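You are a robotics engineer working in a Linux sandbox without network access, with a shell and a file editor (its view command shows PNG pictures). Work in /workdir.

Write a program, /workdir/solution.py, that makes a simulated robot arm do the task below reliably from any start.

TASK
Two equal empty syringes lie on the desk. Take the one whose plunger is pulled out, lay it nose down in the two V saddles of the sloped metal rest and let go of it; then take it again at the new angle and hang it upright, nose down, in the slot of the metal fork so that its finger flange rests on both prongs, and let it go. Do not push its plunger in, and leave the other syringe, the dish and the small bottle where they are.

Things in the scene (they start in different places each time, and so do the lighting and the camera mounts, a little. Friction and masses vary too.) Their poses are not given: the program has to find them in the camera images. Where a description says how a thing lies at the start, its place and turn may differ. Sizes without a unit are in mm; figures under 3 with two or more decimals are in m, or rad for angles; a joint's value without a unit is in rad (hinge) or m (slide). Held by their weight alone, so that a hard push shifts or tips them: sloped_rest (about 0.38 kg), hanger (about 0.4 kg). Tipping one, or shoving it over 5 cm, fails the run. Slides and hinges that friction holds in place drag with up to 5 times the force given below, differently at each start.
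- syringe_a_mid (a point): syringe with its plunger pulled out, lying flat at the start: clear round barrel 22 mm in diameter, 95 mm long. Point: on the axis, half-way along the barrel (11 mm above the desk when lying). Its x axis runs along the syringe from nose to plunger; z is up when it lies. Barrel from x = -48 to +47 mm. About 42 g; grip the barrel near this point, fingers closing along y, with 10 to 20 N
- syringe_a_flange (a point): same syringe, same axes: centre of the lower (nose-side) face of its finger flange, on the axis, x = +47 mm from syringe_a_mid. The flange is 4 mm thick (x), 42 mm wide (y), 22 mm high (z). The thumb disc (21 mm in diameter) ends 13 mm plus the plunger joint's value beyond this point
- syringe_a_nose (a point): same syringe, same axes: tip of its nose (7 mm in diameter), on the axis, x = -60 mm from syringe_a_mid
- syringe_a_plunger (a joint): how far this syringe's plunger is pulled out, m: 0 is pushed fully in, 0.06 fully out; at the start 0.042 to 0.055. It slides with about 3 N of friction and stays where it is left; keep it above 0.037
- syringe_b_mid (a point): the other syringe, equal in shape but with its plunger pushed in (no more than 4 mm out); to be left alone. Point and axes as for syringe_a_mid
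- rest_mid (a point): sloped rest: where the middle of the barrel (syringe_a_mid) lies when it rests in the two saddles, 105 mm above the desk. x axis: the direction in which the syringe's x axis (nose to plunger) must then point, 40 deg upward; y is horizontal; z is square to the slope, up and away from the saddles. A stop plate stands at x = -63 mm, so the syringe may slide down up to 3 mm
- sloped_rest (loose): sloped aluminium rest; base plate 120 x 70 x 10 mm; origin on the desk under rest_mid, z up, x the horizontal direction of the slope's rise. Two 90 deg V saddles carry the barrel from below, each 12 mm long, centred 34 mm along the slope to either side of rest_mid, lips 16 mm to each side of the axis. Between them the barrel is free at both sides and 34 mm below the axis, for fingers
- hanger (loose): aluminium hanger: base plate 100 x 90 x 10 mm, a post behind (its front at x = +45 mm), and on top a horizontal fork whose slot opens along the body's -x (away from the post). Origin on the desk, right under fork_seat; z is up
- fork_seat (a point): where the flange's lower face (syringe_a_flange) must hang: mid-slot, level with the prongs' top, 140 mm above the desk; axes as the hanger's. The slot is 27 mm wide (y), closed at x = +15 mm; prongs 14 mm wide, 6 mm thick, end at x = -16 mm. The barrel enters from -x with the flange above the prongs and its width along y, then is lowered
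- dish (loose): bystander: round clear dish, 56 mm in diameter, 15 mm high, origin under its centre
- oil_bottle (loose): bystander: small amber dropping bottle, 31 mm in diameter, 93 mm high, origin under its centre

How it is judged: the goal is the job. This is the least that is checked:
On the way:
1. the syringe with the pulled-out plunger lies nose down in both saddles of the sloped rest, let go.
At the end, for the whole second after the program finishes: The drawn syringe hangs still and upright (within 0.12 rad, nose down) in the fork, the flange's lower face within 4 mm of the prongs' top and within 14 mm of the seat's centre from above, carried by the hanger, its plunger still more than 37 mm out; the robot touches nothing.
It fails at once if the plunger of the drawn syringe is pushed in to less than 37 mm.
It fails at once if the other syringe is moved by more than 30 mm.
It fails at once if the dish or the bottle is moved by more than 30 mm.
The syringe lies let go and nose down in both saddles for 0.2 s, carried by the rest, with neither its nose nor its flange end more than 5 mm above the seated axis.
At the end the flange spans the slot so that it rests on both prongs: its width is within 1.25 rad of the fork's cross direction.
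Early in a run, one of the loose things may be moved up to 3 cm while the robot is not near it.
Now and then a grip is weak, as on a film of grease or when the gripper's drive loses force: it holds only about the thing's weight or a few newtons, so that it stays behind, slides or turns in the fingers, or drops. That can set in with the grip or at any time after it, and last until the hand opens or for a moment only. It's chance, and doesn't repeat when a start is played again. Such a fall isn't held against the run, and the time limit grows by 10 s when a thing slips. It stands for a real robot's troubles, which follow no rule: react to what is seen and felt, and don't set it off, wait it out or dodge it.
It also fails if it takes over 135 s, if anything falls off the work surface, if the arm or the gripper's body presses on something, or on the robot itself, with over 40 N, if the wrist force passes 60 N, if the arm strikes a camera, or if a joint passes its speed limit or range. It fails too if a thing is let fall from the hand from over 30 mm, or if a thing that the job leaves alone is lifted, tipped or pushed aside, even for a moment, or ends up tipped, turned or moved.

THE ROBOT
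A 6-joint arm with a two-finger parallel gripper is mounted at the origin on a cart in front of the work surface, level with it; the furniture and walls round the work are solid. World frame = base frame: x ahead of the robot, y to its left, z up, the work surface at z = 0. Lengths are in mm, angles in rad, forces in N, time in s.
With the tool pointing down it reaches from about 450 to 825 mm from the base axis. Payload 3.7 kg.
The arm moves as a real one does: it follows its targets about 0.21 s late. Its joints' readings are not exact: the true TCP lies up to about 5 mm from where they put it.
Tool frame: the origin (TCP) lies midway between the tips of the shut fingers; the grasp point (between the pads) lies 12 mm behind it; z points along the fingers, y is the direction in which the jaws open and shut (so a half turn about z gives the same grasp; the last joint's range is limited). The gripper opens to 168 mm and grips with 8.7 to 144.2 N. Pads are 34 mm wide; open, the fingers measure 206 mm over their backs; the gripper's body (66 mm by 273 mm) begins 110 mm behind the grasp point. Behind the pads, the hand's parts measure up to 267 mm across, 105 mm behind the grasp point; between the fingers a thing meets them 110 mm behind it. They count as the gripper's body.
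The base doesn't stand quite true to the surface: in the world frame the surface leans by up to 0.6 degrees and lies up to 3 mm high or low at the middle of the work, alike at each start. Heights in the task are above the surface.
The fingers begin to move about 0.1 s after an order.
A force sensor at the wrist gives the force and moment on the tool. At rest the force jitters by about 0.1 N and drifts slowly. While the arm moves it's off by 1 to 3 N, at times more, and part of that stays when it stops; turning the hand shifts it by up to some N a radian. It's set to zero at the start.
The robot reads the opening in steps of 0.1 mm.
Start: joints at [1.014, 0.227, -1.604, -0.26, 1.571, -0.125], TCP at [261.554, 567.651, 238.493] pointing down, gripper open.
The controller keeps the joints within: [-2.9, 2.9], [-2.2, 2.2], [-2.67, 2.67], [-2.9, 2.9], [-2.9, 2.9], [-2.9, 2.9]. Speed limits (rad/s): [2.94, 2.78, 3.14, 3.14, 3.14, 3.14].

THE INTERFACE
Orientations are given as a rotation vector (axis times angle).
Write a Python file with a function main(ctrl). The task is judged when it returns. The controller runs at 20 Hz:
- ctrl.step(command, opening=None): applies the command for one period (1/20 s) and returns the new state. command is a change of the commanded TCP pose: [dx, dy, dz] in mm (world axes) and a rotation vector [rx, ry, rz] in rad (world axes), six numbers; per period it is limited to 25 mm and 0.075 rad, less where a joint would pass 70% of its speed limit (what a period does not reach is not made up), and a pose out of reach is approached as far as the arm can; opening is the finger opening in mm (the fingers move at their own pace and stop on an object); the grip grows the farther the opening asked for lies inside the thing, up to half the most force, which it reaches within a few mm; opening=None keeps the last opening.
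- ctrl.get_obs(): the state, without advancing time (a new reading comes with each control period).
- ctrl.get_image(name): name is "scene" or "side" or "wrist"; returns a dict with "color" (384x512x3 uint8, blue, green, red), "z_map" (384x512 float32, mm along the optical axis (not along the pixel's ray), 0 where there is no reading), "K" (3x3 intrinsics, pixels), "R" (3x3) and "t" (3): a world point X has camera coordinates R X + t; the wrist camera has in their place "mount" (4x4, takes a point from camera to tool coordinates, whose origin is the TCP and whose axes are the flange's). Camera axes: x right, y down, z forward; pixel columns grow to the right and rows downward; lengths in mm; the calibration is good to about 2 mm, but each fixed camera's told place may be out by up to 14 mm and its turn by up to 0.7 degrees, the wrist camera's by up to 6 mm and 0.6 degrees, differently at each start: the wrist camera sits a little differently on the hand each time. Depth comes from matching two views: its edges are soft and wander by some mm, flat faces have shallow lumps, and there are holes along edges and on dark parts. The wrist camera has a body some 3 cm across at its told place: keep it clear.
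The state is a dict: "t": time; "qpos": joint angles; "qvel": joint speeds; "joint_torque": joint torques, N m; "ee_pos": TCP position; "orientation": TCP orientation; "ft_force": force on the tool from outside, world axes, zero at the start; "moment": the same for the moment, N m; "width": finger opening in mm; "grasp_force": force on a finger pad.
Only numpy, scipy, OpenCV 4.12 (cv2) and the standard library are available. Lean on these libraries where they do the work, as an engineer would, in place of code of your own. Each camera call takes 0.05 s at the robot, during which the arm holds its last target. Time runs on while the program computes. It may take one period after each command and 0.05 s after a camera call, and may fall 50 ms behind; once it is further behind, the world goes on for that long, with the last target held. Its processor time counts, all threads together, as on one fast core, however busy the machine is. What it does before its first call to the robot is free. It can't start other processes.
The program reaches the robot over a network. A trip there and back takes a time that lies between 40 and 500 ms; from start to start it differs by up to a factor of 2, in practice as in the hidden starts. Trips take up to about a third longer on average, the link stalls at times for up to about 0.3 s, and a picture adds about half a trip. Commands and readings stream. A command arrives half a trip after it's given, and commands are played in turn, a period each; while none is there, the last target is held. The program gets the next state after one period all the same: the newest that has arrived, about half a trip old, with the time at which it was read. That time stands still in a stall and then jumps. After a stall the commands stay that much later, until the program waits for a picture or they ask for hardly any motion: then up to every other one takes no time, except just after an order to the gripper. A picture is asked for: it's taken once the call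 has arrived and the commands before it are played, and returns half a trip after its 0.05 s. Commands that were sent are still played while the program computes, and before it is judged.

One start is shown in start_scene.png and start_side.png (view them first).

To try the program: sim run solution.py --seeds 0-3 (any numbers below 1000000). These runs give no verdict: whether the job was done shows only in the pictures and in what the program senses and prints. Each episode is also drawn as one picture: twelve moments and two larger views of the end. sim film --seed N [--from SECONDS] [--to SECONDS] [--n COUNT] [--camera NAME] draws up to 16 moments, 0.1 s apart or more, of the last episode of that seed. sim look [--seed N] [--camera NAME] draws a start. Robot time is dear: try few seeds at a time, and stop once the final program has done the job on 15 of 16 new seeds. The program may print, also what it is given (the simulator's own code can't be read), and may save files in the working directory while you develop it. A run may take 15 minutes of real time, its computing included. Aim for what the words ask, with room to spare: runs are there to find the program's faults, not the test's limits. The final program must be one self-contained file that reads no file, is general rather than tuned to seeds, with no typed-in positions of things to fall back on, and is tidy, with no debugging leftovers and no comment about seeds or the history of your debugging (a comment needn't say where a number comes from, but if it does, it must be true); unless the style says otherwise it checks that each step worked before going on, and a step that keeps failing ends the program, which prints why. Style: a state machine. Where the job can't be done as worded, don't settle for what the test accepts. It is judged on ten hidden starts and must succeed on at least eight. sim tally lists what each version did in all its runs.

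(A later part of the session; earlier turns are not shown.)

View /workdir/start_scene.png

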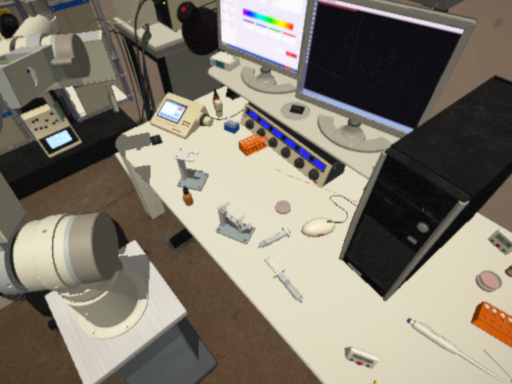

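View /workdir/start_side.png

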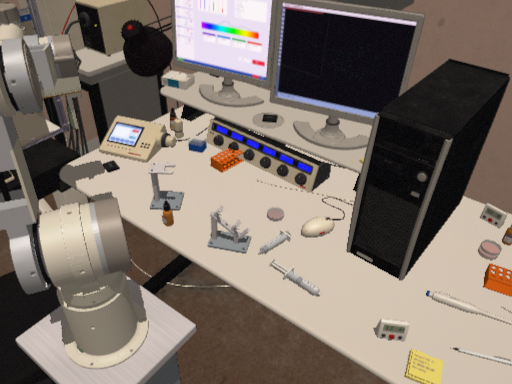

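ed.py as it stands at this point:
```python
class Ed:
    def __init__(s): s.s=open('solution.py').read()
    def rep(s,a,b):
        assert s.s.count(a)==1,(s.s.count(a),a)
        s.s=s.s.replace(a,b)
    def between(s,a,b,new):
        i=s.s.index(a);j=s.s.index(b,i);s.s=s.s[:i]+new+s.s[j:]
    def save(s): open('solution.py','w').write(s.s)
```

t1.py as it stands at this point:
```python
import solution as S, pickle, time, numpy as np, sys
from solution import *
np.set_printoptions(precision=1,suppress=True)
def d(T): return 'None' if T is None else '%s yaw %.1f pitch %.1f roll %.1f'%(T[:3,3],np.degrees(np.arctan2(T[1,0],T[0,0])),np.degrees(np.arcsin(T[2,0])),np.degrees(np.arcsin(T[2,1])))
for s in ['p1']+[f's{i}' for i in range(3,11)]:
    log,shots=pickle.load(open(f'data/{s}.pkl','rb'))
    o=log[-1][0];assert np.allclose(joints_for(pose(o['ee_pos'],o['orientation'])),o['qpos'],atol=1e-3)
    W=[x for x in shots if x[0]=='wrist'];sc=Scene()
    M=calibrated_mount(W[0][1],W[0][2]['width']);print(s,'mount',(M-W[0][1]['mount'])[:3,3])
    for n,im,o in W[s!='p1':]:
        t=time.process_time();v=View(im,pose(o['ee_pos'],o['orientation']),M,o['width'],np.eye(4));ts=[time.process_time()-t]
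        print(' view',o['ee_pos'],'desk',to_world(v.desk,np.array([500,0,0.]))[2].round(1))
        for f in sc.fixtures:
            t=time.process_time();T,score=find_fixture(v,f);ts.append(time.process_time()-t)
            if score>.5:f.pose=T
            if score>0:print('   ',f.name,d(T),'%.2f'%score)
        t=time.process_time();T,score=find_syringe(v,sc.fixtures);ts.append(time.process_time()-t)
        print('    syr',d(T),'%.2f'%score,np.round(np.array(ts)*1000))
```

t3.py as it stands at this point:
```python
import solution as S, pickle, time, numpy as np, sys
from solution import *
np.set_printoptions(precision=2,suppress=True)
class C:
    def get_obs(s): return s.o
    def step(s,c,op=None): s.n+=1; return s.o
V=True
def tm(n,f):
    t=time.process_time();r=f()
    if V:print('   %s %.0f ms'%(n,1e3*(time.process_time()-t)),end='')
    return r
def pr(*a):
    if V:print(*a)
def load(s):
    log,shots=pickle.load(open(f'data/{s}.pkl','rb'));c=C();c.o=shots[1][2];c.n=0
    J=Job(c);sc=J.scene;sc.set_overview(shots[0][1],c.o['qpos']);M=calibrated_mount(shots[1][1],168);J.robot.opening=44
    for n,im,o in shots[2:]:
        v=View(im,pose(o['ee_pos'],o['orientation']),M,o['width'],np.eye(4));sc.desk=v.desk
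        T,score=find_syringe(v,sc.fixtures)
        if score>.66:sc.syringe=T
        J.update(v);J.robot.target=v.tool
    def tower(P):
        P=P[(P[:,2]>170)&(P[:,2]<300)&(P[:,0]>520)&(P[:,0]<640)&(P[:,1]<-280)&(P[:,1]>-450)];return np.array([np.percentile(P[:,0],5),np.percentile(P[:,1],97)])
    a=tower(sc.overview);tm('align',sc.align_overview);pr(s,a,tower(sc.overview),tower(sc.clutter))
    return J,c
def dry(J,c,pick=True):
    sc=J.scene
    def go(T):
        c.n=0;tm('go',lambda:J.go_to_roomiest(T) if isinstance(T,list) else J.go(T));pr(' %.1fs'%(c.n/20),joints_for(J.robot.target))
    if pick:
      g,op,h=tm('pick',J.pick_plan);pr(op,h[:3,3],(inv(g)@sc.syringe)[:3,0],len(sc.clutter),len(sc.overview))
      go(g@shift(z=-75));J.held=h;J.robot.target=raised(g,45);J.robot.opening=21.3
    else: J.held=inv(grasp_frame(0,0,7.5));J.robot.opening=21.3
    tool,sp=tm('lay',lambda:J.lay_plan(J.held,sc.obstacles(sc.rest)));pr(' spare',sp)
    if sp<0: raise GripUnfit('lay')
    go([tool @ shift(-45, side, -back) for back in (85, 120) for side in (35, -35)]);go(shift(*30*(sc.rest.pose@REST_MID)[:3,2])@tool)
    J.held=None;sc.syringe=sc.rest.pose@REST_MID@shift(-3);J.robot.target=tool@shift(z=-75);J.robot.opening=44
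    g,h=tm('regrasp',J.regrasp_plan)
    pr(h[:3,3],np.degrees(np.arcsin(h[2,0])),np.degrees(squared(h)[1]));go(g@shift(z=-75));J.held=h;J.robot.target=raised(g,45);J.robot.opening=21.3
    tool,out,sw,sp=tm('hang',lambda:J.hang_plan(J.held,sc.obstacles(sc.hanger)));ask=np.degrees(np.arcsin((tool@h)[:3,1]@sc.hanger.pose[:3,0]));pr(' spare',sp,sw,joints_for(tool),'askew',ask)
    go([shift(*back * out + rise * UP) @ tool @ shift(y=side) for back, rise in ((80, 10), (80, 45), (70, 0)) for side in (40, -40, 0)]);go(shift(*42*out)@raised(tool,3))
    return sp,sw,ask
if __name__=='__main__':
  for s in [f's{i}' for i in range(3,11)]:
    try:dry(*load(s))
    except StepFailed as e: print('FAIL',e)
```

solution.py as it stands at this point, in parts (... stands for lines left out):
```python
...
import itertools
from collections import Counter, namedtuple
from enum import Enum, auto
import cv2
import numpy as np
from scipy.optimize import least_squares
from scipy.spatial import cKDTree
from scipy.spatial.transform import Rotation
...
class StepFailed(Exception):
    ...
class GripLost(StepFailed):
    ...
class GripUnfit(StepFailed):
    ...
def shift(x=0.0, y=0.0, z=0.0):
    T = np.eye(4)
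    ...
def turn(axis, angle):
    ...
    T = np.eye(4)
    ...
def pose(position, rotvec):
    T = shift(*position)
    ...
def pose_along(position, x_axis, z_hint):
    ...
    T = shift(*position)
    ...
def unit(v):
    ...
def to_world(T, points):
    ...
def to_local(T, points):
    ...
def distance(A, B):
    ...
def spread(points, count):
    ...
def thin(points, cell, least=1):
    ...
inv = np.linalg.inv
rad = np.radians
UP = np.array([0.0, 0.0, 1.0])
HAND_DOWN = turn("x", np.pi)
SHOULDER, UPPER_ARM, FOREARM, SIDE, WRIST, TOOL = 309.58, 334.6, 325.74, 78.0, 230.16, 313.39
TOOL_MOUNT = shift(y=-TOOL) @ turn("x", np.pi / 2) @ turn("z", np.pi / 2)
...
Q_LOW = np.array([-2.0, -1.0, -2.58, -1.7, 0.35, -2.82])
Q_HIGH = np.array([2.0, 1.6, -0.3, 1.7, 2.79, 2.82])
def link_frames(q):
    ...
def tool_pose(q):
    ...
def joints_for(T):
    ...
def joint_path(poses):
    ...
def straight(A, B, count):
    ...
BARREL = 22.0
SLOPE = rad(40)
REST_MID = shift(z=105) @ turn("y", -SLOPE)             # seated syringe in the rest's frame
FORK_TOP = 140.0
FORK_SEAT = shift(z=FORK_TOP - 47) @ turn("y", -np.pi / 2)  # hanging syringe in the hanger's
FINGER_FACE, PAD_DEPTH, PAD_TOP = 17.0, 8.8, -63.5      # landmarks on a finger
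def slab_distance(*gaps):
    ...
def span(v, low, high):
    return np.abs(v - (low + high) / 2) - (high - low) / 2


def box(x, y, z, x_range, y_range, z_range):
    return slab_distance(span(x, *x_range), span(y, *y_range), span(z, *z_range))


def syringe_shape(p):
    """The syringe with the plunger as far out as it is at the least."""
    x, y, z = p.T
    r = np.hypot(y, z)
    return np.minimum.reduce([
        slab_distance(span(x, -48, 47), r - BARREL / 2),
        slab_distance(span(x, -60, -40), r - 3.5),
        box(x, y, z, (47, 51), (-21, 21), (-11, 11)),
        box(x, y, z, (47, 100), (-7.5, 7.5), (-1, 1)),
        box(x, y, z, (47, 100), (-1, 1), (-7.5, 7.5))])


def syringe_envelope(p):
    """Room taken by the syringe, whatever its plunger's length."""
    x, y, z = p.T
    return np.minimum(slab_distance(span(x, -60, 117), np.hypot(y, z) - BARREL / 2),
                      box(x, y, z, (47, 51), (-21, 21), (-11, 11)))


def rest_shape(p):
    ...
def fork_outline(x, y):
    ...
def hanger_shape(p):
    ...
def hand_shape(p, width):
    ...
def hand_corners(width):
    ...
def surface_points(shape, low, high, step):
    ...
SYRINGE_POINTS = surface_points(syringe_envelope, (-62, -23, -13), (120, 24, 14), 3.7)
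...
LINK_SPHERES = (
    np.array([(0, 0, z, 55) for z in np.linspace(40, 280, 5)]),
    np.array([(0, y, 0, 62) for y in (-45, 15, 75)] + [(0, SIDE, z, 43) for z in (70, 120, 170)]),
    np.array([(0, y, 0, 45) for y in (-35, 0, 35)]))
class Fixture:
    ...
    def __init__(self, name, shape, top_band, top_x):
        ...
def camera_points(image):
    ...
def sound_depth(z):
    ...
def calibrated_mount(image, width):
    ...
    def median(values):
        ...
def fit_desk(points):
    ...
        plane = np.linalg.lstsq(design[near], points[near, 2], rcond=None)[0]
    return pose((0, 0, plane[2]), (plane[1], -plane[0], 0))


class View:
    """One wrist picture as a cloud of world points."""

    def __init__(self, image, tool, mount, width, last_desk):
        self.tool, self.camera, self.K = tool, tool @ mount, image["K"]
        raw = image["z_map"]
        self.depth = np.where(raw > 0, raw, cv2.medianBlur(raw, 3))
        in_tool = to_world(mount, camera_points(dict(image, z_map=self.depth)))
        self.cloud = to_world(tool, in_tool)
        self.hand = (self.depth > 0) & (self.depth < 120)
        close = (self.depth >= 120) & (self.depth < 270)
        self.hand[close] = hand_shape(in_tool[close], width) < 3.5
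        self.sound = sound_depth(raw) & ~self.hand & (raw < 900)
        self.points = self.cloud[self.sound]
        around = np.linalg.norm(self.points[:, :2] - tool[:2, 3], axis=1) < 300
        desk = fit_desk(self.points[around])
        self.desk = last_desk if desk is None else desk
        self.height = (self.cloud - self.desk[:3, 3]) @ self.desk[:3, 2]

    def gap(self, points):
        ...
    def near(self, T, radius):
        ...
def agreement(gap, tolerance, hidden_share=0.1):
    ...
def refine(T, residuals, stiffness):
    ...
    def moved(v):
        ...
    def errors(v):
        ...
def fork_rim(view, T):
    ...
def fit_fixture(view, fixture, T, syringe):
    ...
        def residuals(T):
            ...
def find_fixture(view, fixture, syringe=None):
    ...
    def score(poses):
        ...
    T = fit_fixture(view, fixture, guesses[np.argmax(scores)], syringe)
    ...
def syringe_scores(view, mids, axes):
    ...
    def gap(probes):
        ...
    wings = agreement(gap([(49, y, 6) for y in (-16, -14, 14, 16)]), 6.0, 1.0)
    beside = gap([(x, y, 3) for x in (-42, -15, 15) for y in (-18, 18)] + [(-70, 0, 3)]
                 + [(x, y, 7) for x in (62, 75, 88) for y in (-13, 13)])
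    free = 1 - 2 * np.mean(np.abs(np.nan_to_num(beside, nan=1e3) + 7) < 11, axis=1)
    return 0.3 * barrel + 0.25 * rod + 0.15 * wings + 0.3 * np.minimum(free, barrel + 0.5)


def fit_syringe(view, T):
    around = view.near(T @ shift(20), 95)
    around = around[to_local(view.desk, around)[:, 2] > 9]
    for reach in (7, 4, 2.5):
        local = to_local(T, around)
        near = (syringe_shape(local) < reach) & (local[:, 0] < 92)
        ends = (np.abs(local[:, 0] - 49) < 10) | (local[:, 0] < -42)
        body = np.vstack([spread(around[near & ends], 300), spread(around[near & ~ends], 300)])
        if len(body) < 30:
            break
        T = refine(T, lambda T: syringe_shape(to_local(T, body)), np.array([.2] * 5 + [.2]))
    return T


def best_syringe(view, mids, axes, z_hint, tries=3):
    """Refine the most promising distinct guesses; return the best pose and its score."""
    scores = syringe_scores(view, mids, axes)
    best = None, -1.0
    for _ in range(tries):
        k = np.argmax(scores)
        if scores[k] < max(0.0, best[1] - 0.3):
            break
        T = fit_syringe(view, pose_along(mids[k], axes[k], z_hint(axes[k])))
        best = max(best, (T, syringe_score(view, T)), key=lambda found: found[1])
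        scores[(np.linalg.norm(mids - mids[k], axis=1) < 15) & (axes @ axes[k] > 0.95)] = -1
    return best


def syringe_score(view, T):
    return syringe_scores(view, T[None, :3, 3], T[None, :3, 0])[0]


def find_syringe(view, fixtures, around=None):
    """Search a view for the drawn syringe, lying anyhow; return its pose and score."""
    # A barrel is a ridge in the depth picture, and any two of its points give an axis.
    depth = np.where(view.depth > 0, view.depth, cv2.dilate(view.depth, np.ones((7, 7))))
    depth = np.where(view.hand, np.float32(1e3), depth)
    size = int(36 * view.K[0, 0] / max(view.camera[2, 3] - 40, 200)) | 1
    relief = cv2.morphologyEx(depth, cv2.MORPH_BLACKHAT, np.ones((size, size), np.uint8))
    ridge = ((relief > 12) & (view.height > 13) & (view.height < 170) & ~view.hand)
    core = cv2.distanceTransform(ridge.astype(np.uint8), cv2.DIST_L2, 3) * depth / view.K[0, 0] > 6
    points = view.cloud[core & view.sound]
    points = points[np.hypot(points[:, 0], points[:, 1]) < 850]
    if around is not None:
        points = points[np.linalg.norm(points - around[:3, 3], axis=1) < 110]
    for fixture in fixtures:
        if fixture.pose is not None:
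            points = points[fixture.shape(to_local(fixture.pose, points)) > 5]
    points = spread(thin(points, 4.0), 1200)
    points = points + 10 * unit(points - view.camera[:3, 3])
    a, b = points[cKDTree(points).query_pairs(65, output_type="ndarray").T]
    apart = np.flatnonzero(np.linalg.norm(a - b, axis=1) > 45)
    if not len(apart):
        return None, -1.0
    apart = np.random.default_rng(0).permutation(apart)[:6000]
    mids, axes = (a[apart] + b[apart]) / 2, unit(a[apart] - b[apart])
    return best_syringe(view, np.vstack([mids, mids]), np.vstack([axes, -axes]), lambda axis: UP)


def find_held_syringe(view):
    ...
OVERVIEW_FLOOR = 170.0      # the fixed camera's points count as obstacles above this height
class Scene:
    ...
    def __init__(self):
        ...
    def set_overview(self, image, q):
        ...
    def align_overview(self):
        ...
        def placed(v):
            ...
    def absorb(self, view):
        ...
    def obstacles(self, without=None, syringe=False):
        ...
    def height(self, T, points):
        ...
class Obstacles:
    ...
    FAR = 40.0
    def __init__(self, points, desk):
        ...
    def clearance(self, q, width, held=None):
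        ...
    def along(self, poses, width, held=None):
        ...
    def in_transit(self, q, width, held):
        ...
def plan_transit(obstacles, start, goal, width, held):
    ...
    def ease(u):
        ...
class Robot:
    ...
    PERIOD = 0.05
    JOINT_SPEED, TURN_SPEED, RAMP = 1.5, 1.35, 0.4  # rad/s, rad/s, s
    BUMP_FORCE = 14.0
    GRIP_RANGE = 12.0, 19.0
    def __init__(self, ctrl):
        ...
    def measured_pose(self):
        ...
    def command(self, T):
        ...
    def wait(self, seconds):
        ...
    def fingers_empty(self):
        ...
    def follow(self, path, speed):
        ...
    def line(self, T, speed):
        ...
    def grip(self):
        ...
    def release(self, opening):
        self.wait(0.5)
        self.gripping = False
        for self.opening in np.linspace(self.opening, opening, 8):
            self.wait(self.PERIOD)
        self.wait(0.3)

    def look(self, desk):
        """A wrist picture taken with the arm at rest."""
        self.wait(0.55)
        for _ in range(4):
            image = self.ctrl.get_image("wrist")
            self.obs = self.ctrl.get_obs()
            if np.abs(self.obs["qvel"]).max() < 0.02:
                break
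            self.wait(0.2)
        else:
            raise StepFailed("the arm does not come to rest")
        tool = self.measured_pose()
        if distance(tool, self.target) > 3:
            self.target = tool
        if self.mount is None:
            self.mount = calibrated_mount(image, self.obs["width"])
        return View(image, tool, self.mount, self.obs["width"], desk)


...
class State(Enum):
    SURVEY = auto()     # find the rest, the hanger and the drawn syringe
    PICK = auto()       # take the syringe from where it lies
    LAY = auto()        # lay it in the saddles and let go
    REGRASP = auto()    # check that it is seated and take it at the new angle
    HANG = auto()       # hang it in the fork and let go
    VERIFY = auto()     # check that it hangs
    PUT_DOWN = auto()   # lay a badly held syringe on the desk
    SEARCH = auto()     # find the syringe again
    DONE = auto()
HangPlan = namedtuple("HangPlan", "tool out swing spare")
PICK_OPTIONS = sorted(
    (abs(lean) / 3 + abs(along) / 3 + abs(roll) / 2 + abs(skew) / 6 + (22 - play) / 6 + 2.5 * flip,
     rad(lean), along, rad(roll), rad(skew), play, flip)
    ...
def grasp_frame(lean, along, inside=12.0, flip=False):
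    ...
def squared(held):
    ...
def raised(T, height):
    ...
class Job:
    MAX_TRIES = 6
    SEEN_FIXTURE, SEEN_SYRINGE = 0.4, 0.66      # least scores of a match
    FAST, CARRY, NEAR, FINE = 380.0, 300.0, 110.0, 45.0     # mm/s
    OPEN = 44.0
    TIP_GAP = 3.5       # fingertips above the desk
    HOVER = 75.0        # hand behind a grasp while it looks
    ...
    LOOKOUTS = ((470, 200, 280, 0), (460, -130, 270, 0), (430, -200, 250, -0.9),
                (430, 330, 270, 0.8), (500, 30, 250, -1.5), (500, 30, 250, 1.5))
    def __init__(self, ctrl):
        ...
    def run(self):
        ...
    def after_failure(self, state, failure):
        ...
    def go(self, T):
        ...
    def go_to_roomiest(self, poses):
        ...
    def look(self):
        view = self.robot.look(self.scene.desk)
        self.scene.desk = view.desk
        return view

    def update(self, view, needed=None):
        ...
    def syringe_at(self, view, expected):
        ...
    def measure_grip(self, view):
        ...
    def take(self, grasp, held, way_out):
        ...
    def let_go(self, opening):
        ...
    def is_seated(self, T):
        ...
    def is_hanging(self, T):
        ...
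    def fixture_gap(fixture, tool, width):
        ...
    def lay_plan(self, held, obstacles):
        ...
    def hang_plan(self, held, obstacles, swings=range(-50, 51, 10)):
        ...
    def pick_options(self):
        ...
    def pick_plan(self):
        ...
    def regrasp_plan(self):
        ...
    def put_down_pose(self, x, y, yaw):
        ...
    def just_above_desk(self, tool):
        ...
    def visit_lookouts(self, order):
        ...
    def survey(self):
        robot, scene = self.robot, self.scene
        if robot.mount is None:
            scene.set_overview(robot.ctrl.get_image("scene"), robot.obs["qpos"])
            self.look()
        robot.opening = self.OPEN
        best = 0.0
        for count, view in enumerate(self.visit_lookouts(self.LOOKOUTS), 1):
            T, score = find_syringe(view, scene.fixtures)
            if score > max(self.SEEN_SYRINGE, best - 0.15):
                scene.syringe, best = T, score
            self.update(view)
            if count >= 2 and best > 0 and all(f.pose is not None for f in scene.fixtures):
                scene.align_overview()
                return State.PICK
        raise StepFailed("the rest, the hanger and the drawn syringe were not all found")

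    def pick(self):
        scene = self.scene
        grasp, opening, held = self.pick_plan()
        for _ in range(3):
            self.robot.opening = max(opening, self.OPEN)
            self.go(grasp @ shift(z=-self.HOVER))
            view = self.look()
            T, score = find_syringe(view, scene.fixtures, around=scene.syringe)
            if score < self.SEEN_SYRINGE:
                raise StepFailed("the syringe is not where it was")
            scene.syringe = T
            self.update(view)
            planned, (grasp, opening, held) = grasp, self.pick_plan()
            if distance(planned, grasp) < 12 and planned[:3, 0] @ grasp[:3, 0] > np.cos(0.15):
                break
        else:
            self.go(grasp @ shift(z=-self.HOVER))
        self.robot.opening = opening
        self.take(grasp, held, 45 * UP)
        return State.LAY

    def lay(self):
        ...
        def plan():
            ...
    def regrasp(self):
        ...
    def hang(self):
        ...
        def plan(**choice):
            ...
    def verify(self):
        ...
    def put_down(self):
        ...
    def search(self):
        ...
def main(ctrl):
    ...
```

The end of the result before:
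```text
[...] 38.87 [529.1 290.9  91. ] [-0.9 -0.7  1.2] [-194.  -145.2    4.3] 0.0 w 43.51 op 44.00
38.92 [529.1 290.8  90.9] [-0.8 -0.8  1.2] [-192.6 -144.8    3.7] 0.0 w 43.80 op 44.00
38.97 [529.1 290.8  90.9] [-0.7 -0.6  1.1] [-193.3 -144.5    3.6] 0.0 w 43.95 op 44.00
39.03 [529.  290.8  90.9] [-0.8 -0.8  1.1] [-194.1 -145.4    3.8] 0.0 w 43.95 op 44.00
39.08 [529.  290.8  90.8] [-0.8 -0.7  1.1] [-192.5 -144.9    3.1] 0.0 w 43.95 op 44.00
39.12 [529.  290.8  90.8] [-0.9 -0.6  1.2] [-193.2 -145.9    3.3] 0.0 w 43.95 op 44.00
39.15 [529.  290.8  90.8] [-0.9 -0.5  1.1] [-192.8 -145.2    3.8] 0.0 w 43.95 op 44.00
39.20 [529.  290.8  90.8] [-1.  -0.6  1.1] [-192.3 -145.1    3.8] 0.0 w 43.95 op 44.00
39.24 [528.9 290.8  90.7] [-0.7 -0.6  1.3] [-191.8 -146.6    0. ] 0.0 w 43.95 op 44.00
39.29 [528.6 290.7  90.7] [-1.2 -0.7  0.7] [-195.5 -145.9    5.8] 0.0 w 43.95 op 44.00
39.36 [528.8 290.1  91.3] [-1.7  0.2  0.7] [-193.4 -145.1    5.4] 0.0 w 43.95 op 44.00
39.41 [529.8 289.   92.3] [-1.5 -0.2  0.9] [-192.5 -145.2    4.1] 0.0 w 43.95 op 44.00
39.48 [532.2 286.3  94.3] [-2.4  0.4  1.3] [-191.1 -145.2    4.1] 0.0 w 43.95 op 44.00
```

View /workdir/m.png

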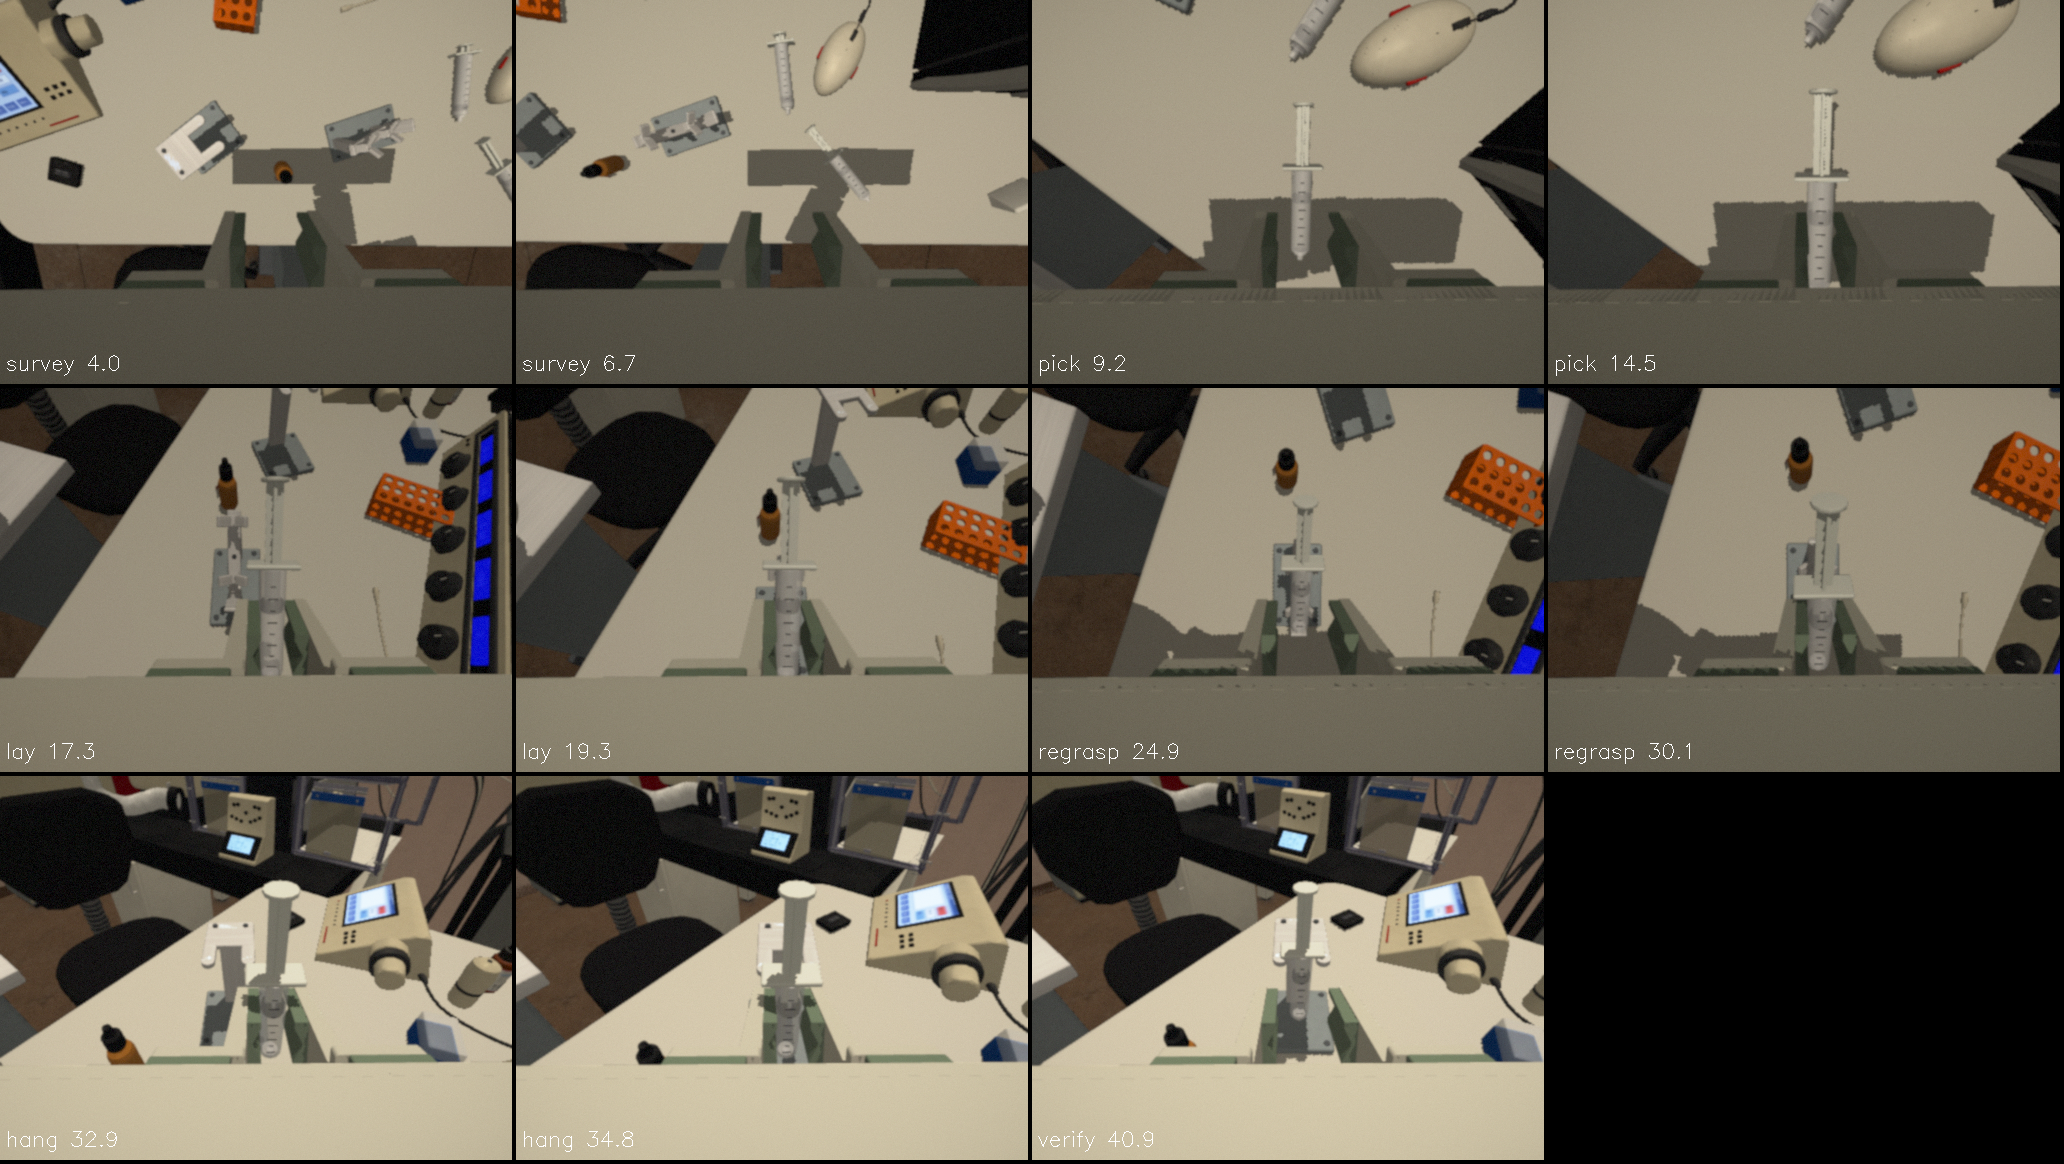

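```bash
cd /workdir; cat > t5.py <<'E'
from solution import *
import pickle,g,sys
L=pickle.load(open(f'data/r_{sys.argv[1]}.pkl','rb'));I=L['img'];M=calibrated_mount(I[1][1],168)
V=[View(im,pose(o['ee_pos'],o['orientation']),M,o['width'],np.eye(4)) for n,im,o,i in I[2:]]
H=I[-1][3]['hanger'];rows=[]
for k in (-3,-2,-1):
    v=V[k];P=to_local(H,v.points);m=(abs(P[:,1])<70)&(P[:,2]>60)&(P[:,0]>-110)&(P[:,0]<70);P=P[m]
    r=[g.plot(P,g.col(P[:,1],-30,30),0,2,(-110,70),(70,240),3.5)]
    T=v.tool@I[k][3]['held'] if k<-1 else H@FORK_SEAT
    P=to_local(T,v.points);P=P[(abs(P[:,1])<30)&(abs(P[:,2])<25)]
    r+=[g.vpad([g.plot(P,g.col(P[:,1],-25,25),0,2,(-70,125),(-25,25),5),g.plot(P,g.col(P[:,2],-12,12),0,1,(-70,125),(-30,30),5)])]
    rows.append(g.pad(r))
cv2.imwrite('m.png',g.vpad(rows))
E
python3 t5.py 34b4
```

View /workdir/m.png

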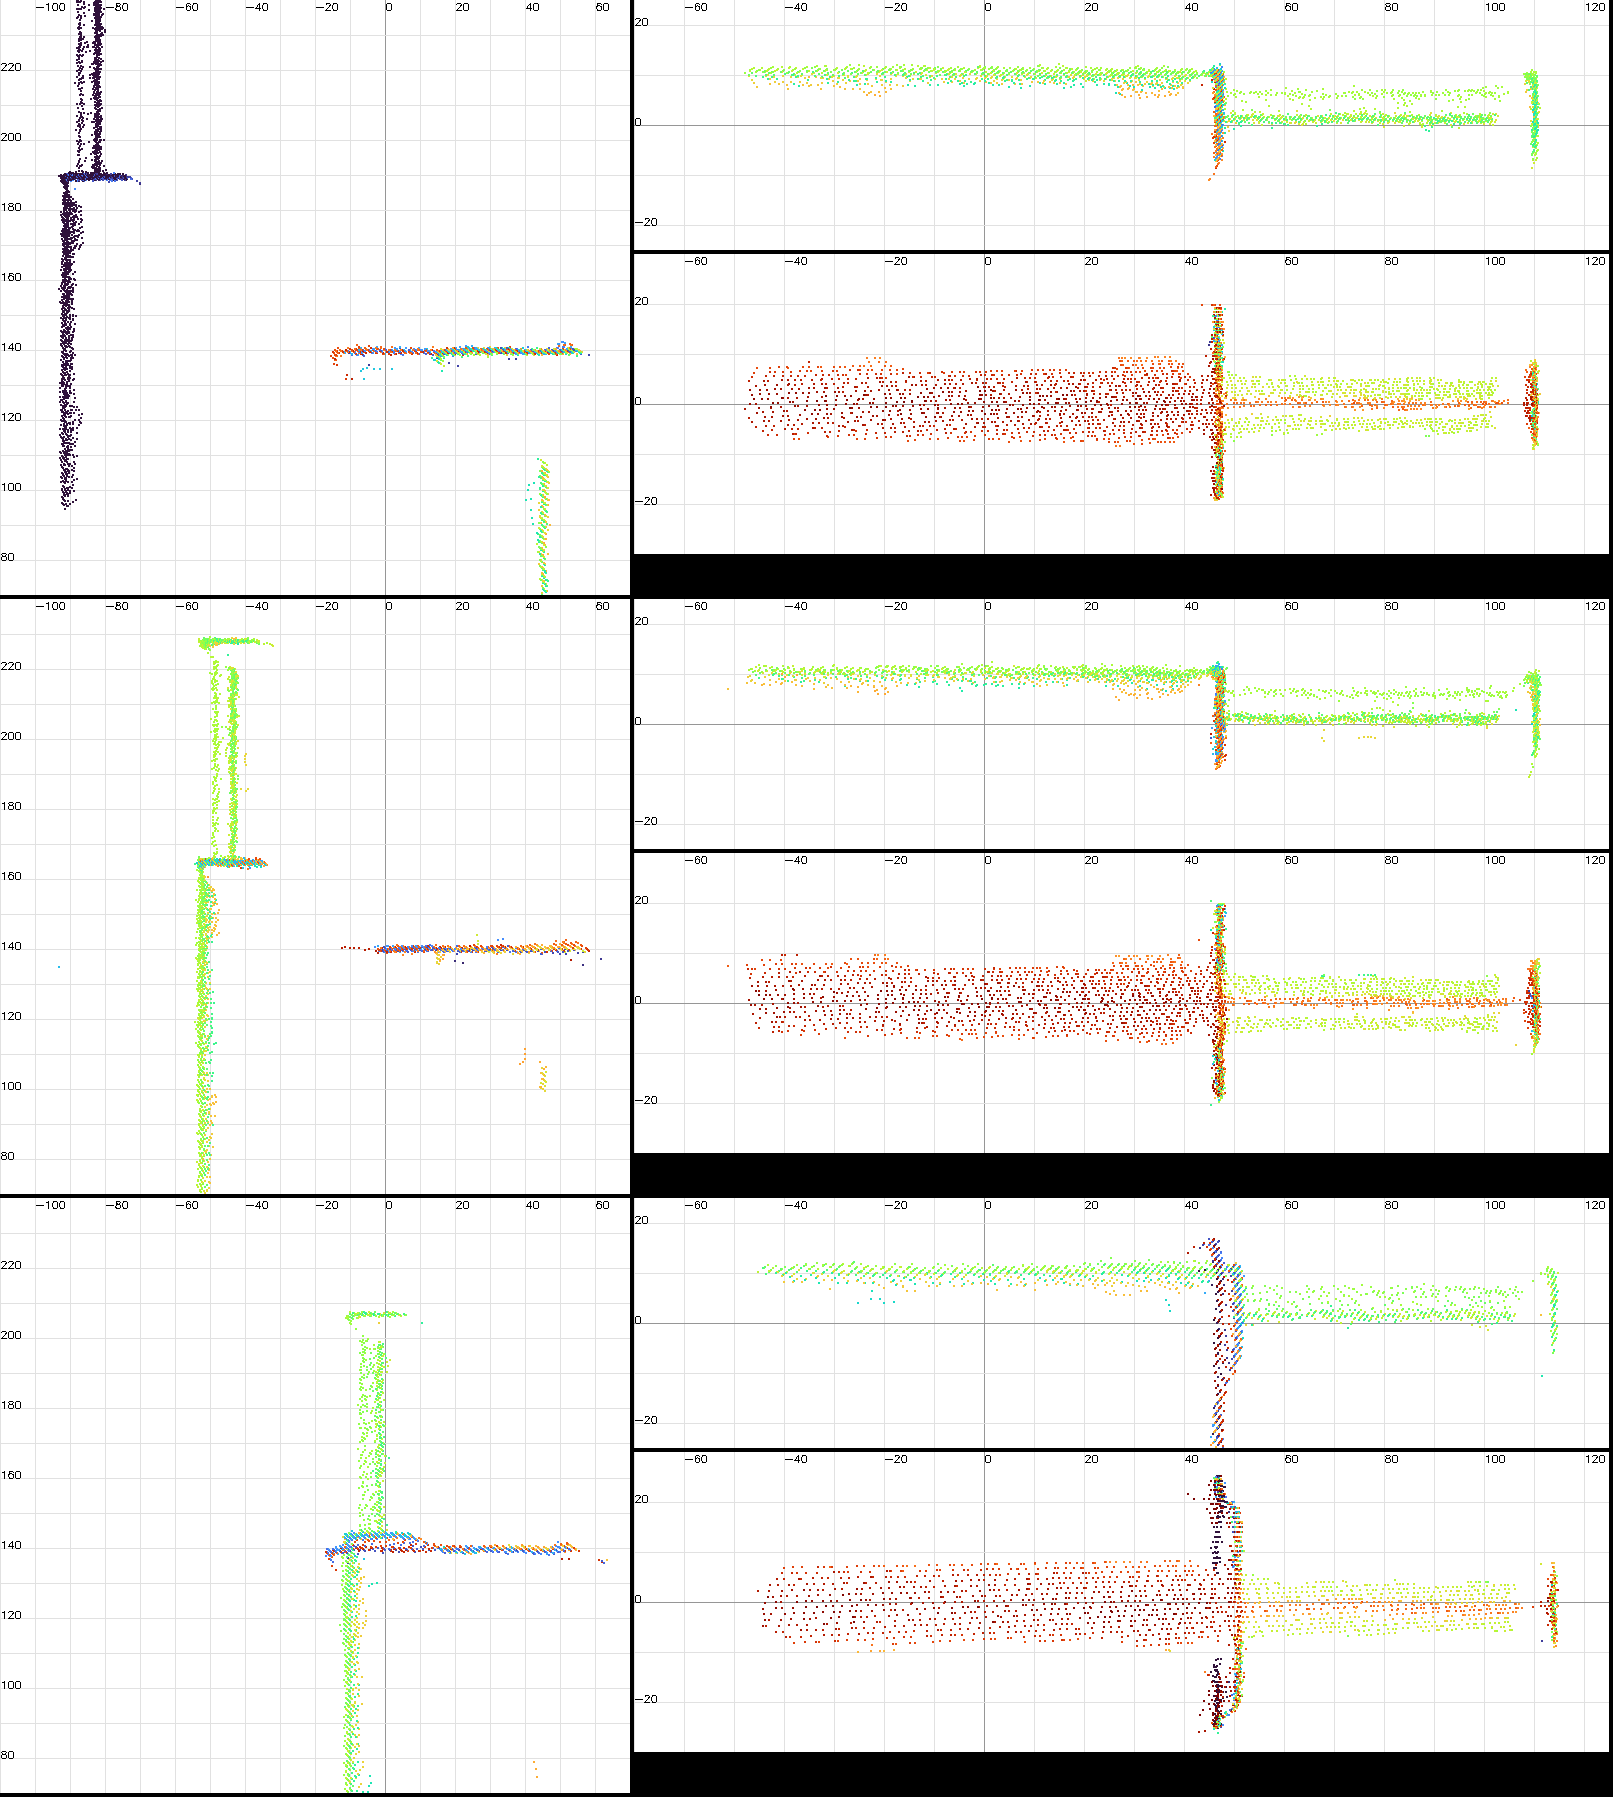

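```bash
cd /workdir; python3 - <<'E'
from ed import *
e=Ed()
e.between('def syringe_shape','def syringe_envelope','''def barrel_shape(p):
    """The syringe's barrel and nose, left open at the flange."""
    x, y, z = p.T
    r = np.hypot(y, z)
    return np.minimum(slab_distance(-48 - x, r - BARREL / 2), slab_distance(-60 - x, r - 3.5))


''')
e.between('def fit_syringe','def best_syringe','''def fit_syringe(view, T):
    """The barrel gives the axis; the flange's wings give the place along it and the roll."""
    around = view.near(T, 80)
    around = around[to_local(view.desk, around)[:, 2] > 9]
    for fixture in view.fixtures:
        around = around[fixture.shape(to_local(fixture.pose, around)) > 2]
    for reach in (6, 4, 2.5):
        x, y, z = to_local(T, around).T
        on_barrel = (barrel_shape(to_local(T, around)) < reach) & (x < 42)
        barrel = np.vstack([spread(around[on_barrel & (x < -42)], 150),
                            spread(around[on_barrel & (x >= -42)], 400)])
        if len(barrel) < 30:
            break
        wings = spread(around[(np.abs(x - 49) < reach + 3) & (np.abs(np.abs(y) - 18) < 5.5)
                              & (np.abs(z) < 15)], 200)
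        # Wing points lie on the rim and on whichever face is turned to the camera.
        along, _, across = to_local(T, view.camera[:3, 3]) - (49, 0, 0)
        wing_x = 49 + 2 * 22 * along / (22 * abs(along) + 4 * abs(across))

        def residuals(T):
            x, _, z = to_local(T, wings).T
            return np.concatenate([barrel_shape(to_local(T, barrel)), x - wing_x,
                                   np.maximum(np.abs(z) - 10, 0)])

        T = refine(T, residuals, 0.2)
    return T


''')
e.rep('''    def __init__(self, image, tool, mount, width, last_desk):
        self.tool, self.camera, self.K = tool, tool @ mount, image["K"]
''','''    def __init__(self, image, tool, mount, width, scene):
        self.tool, self.camera, self.K = tool, tool @ mount, image["K"]
        self.fixtures = [f for f in scene.fixtures if f.pose is not None]
''')
e.rep('last_desk if','scene.desk if')
e.rep('def find_syringe(view, fixtures, around=None)','def find_syringe(view, around=None)')
e.rep('''    for fixture in fixtures:
        if fixture.pose is not None:
            points = points[fixture.shape(to_local(fixture.pose, points)) > 5]
''','''    for fixture in view.fixtures:
        points = points[fixture.shape(to_local(fixture.pose, points)) > 5]
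''')
e.s=e.s.replace('find_syringe(view, scene.fixtures','find_syringe(view')
e.rep('def look(self, desk):','def look(self, scene):')
e.rep('self.obs["width"], desk)','self.obs["width"], scene)')
e.rep('self.robot.look(self.scene.desk)','self.robot.look(self.scene)')
e.save()
E
sed -i "s/np.eye(4));sc.desk/sc);sc.desk/; s/find_syringe(v,sc.fixtures)/find_syringe(v)/; s/o\['width'\],np.eye(4))/o['width'],sc)/" t1.py t3.py
cat > t6.py <<'E'
from solution import *
import pickle,sys
np.set_printoptions(precision=1,suppress=True)
def d(T): return '%s yaw %.1f pitch %.1f roll %.1f'%(T[:3,3],np.degrees(np.arctan2(T[1,0],T[0,0])),np.degrees(np.arcsin(T[2,0])),np.degrees(np.arcsin(T[2,1])))
L=pickle.load(open(f'data/r_{sys.argv[1]}.pkl','rb'));I=L['img'];M=calibrated_mount(I[1][1],168);rng=np.random.default_rng(0)
for n,im,o,i in I[4:]:
    sc=Scene.__new__(Scene);sc=globals().setdefault('SC',None) or Scene();SC=sc;sc.rest.pose=i['rest'];sc.hanger.pose=i['hanger']
    v=View(im,pose(o['ee_pos'],o['orientation']),M,o['width'],sc)
    T=v.tool@i['held'] if i['held'] is not None else i['syr']
    F=v.tool if i['held'] is not None else {'regrasp':i['rest']@REST_MID,'verify':i['hanger']@FORK_SEAT}.get(i['state'],np.eye(4))
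    print(i['state'],i['held'] is not None)
    for k in range(3):
        R=fit_syringe(v,T@pose((4*(k-1),0,0)+rng.normal(0,1,3),rng.normal(0,.03,3)*(3,1,1)));print('    ',d(inv(F)@R),'%.2f'%syringe_score(v,R))
    if i['held'] is not None: R,s=find_held_syringe(v)
    else: R,s=find_syringe(v)
    print('  search',d(inv(F)@R),'%.2f'%s)
E
OPENBLAS_NUM_THREADS=1 python3 t6.py 34b4; OPENBLAS_NUM_THREADS=1 python3 t1.py | grep syr
```

```text
pick False
     [ 451.2 -258.    13.2] yaw 41.4 pitch 0.1 roll 0.4 0.86
     [ 451.2 -258.    13.2] yaw 41.4 pitch 0.1 roll 0.4 0.86
     [ 451.2 -258.    13.2] yaw 41.4 pitch 0.1 roll 0.4 0.86
  search [ 451.2 -258.    13.2] yaw 41.4 pitch 0.1 roll 0.5 0.86
pick True
     [ 0.9 -0.7 -7.6] yaw 0.5 pitch -0.3 roll -0.4 0.89
     [ 0.9 -0.7 -7.6] yaw 0.5 pitch -0.3 roll -0.4 0.89
     [ 0.8 -0.7 -7.6] yaw 0.6 pitch -0.3 roll -0.8 0.87
  search [ 0.9 -0.7 -7.6] yaw 0.6 pitch -0.3 roll -0.5 0.87
lay True
     [ 0.9 -1.  -7.6] yaw 0.4 pitch -0.4 roll -0.8 0.88
     [ 0.9 -0.7 -7.5] yaw 0.4 pitch -0.4 roll -0.9 0.87
     [ 0.9 -0.7 -7.5] yaw 0.4 pitch -0.4 roll -0.9 0.87
  search [ 0.9 -0.9 -7.6] yaw 0.4 pitch -0.4 roll -0.9 0.88
lay True
     [ 0.9 -0.8 -7.6] yaw 0.5 pitch -0.4 roll -1.0 0.87
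     [ 0.9 -0.8 -7.6] yaw 0.5 pitch -0.4 roll -1.0 0.87
     [ 0.9 -0.9 -7.6] yaw 0.5 pitch -0.4 roll -0.9 0.88
  search [ 0.9 -0.8 -7.6] yaw 0.5 pitch -0.4 roll -1.0 0.87
regrasp False
     [-2.5 -0.1 -0.3] yaw -0.2 pitch 0.2 roll 1.5 0.90
     [-2.5 -0.1 -0.3] yaw -0.2 pitch 0.2 roll 1.5 0.90
     [-2.5 -0.1 -0.3] yaw -0.2 pitch 0.2 roll 1.5 0.90
  search [  43.4 -311.  -134. ] yaw -158.0 pitch 37.7 roll -10.6 0.51
regrasp True
     [ -3.2  -0.6 -13.3] yaw -0.3 pitch -26.9 roll -0.3 0.92
     [ -3.2  -0.6 -13.3] yaw -0.3 pitch -26.9 roll -0.3 0.92
     [ -3.2  -0.6 -13.3] yaw -0.3 pitch -26.9 roll -0.3 0.92
  search [ -3.2  -0.5 -13.3] yaw -0.3 pitch -27.0 roll -0.3 0.92
hang True
     [ -3.4  -0.5 -13.3] yaw -0.4 pitch -27.0 roll -0.2 0.92
     [ -3.3  -0.5 -13.3] yaw -0.4 pitch -27.0 roll -0.6 0.92
     [ -3.4  -0.5 -13.3] yaw -0.4 pitch -27.0 roll -0.2 0.92
  search [ -3.4  -0.5 -13.3] yaw -0.3 pitch -27.0 roll -0.3 0.90
hang True
     [ -3.3  -0.7 -13.2] yaw 0.1 pitch -27.0 roll 0.3 0.87
     [ -3.3  -0.7 -13.2] yaw 0.1 pitch -27.0 roll 0.1 0.87
     [ -3.3  -0.7 -13.2] yaw 0.1 pitch -27.1 roll 0.2 0.87
  search [ -3.3  -0.7 -13.2] yaw 0.1 pitch -26.9 roll 0.1 0.87
verify False
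     [-0.1 -0.5  0.2] yaw -0.2 pitch 0.1 roll -0.0 0.88
     [-0.1 -0.5  0.2] yaw -0.4 pitch 0.1 roll 0.0 0.87
     [-0.1 -0.5  0.2] yaw -0.2 pitch 0.1 roll -0.1 0.88
  search [  52.2  596.5 -531.8] yaw -69.8 pitch -34.4 roll -52.4 0.53
    syr [723.3 231.4  30.1] yaw -0.8 pitch -0.8 roll -6.6 0.23 [ 33.  62.  82. 130.]
    syr [729.9 230.4  30.2] yaw -22.4 pitch 0.4 roll 0.1 0.28 [ 37.  71.  77. 122.]
    syr [836.3 104.7  86.6] yaw 87.0 pitch 0.5 roll -30.0 0.51 [ 28.   2.  69. 133.]
    syr [837.9 130.1  86.3] yaw -91.4 pitch 0.6 roll 28.6 0.50 [ 32.   4.  75. 131.]
    syr [ 450.8 -255.6    9.8] yaw 41.8 pitch 0.5 roll -1.1 0.93 [35. 74. 71. 56.]
    syr [728.8 257.8  31. ] yaw -4.0 pitch 1.9 roll -0.3 0.27 [ 36.  77.  79. 117.]
    syr [679.6 482.3  60.3] yaw 96.2 pitch 10.9 roll -25.0 0.32 [ 31.  60.  80. 139.]
    syr [683.1 494.2  68.4] yaw 96.2 pitch 11.7 roll -23.2 0.34 [ 33.  73.  76. 120.]
    syr [621.2 506.4  27.5] yaw -163.8 pitch -9.0 roll 0.3 0.43 [ 33.  62.  77. 150.]
    syr [ 452.2 -255.4   12.3] yaw 41.2 pitch -0.0 roll -0.0 0.90 [34. 69. 69. 43.]
    syr [ 451.4 -257.3   13.4] yaw 41.3 pitch 0.1 roll 1.9 0.92 [ 39.  75.   1. 150.]
    syr [ 451.8 -257.4   13.6] yaw 41.1 pitch 0.3 roll 0.0 0.90 [51. 63.  1. 85.]
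    syr [ 525.1 -216.4   11.2] yaw -97.0 pitch -0.3 roll -0.0 0.56 [29. 89. 67. 89.]
    syr [ 508.5 -219.7   13.7] yaw -97.8 pitch 0.0 roll -0.2 0.93 [32. 64.  2. 67.]
    syr [508.5 -52.3  12.7] yaw 15.5 pitch 0.4 roll 2.7 0.82 [26. 65. 72. 85.]
    syr [502.8 -38.2  14.4] yaw 15.4 pitch -0.0 roll -2.5 0.90 [34. 69. 60. 95.]
    syr [ 470.6 -126.    13.4] yaw -36.2 pitch 0.3 roll 1.3 0.35 [ 38.  59.  66. 100.]
    syr [ 451.8 -345.8   14.7] yaw -86.7 pitch 0.2 roll 0.0 0.96 [32. 67. 56. 36.]
    syr [ 450.  -191.    10.8] yaw 122.3 pitch 0.6 roll -2.0 0.70 [28. 65. 69. 95.]
    syr [ 435.  -200.7   12.8] yaw 122.8 pitch 0.2 roll -2.0 0.86 [29. 57.  2. 59.]
    syr [ 493.2 -111.8   13.2] yaw -4.2 pitch -0.2 roll -1.1 0.36 [31. 60. 66. 90.]
    syr [ 498.8 -357.2   14.4] yaw 159.4 pitch -0.3 roll -3.6 0.83 [28. 53. 72. 92.]
    syr [504.  -75.1  14.2] yaw 142.7 pitch -0.2 roll -1.5 0.80 [ 26.  60.  67. 109.]
    syr [509.  -75.8  13. ] yaw 143.0 pitch -0.2 roll 1.6 0.90 [34. 67. 68. 82.]
    syr [ 423.1 -226.3   11.7] yaw -2.7 pitch 0.7 roll 2.0 0.61 [ 36.  86.  91. 142.]
    syr [ 442.9 -227.6   12.3] yaw -3.7 pitch -0.5 roll 0.0 0.58 [ 34.  73.   2. 107.]
    syr [ 475.4 -239.5   10. ] yaw -164.9 pitch -0.3 roll -1.0 0.76 [26. 50. 51. 87.]
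    syr [ 478.5 -240.2   13.4] yaw -164.6 pitch -0.6 roll -0.2 0.89 [29. 56. 64. 74.]
```

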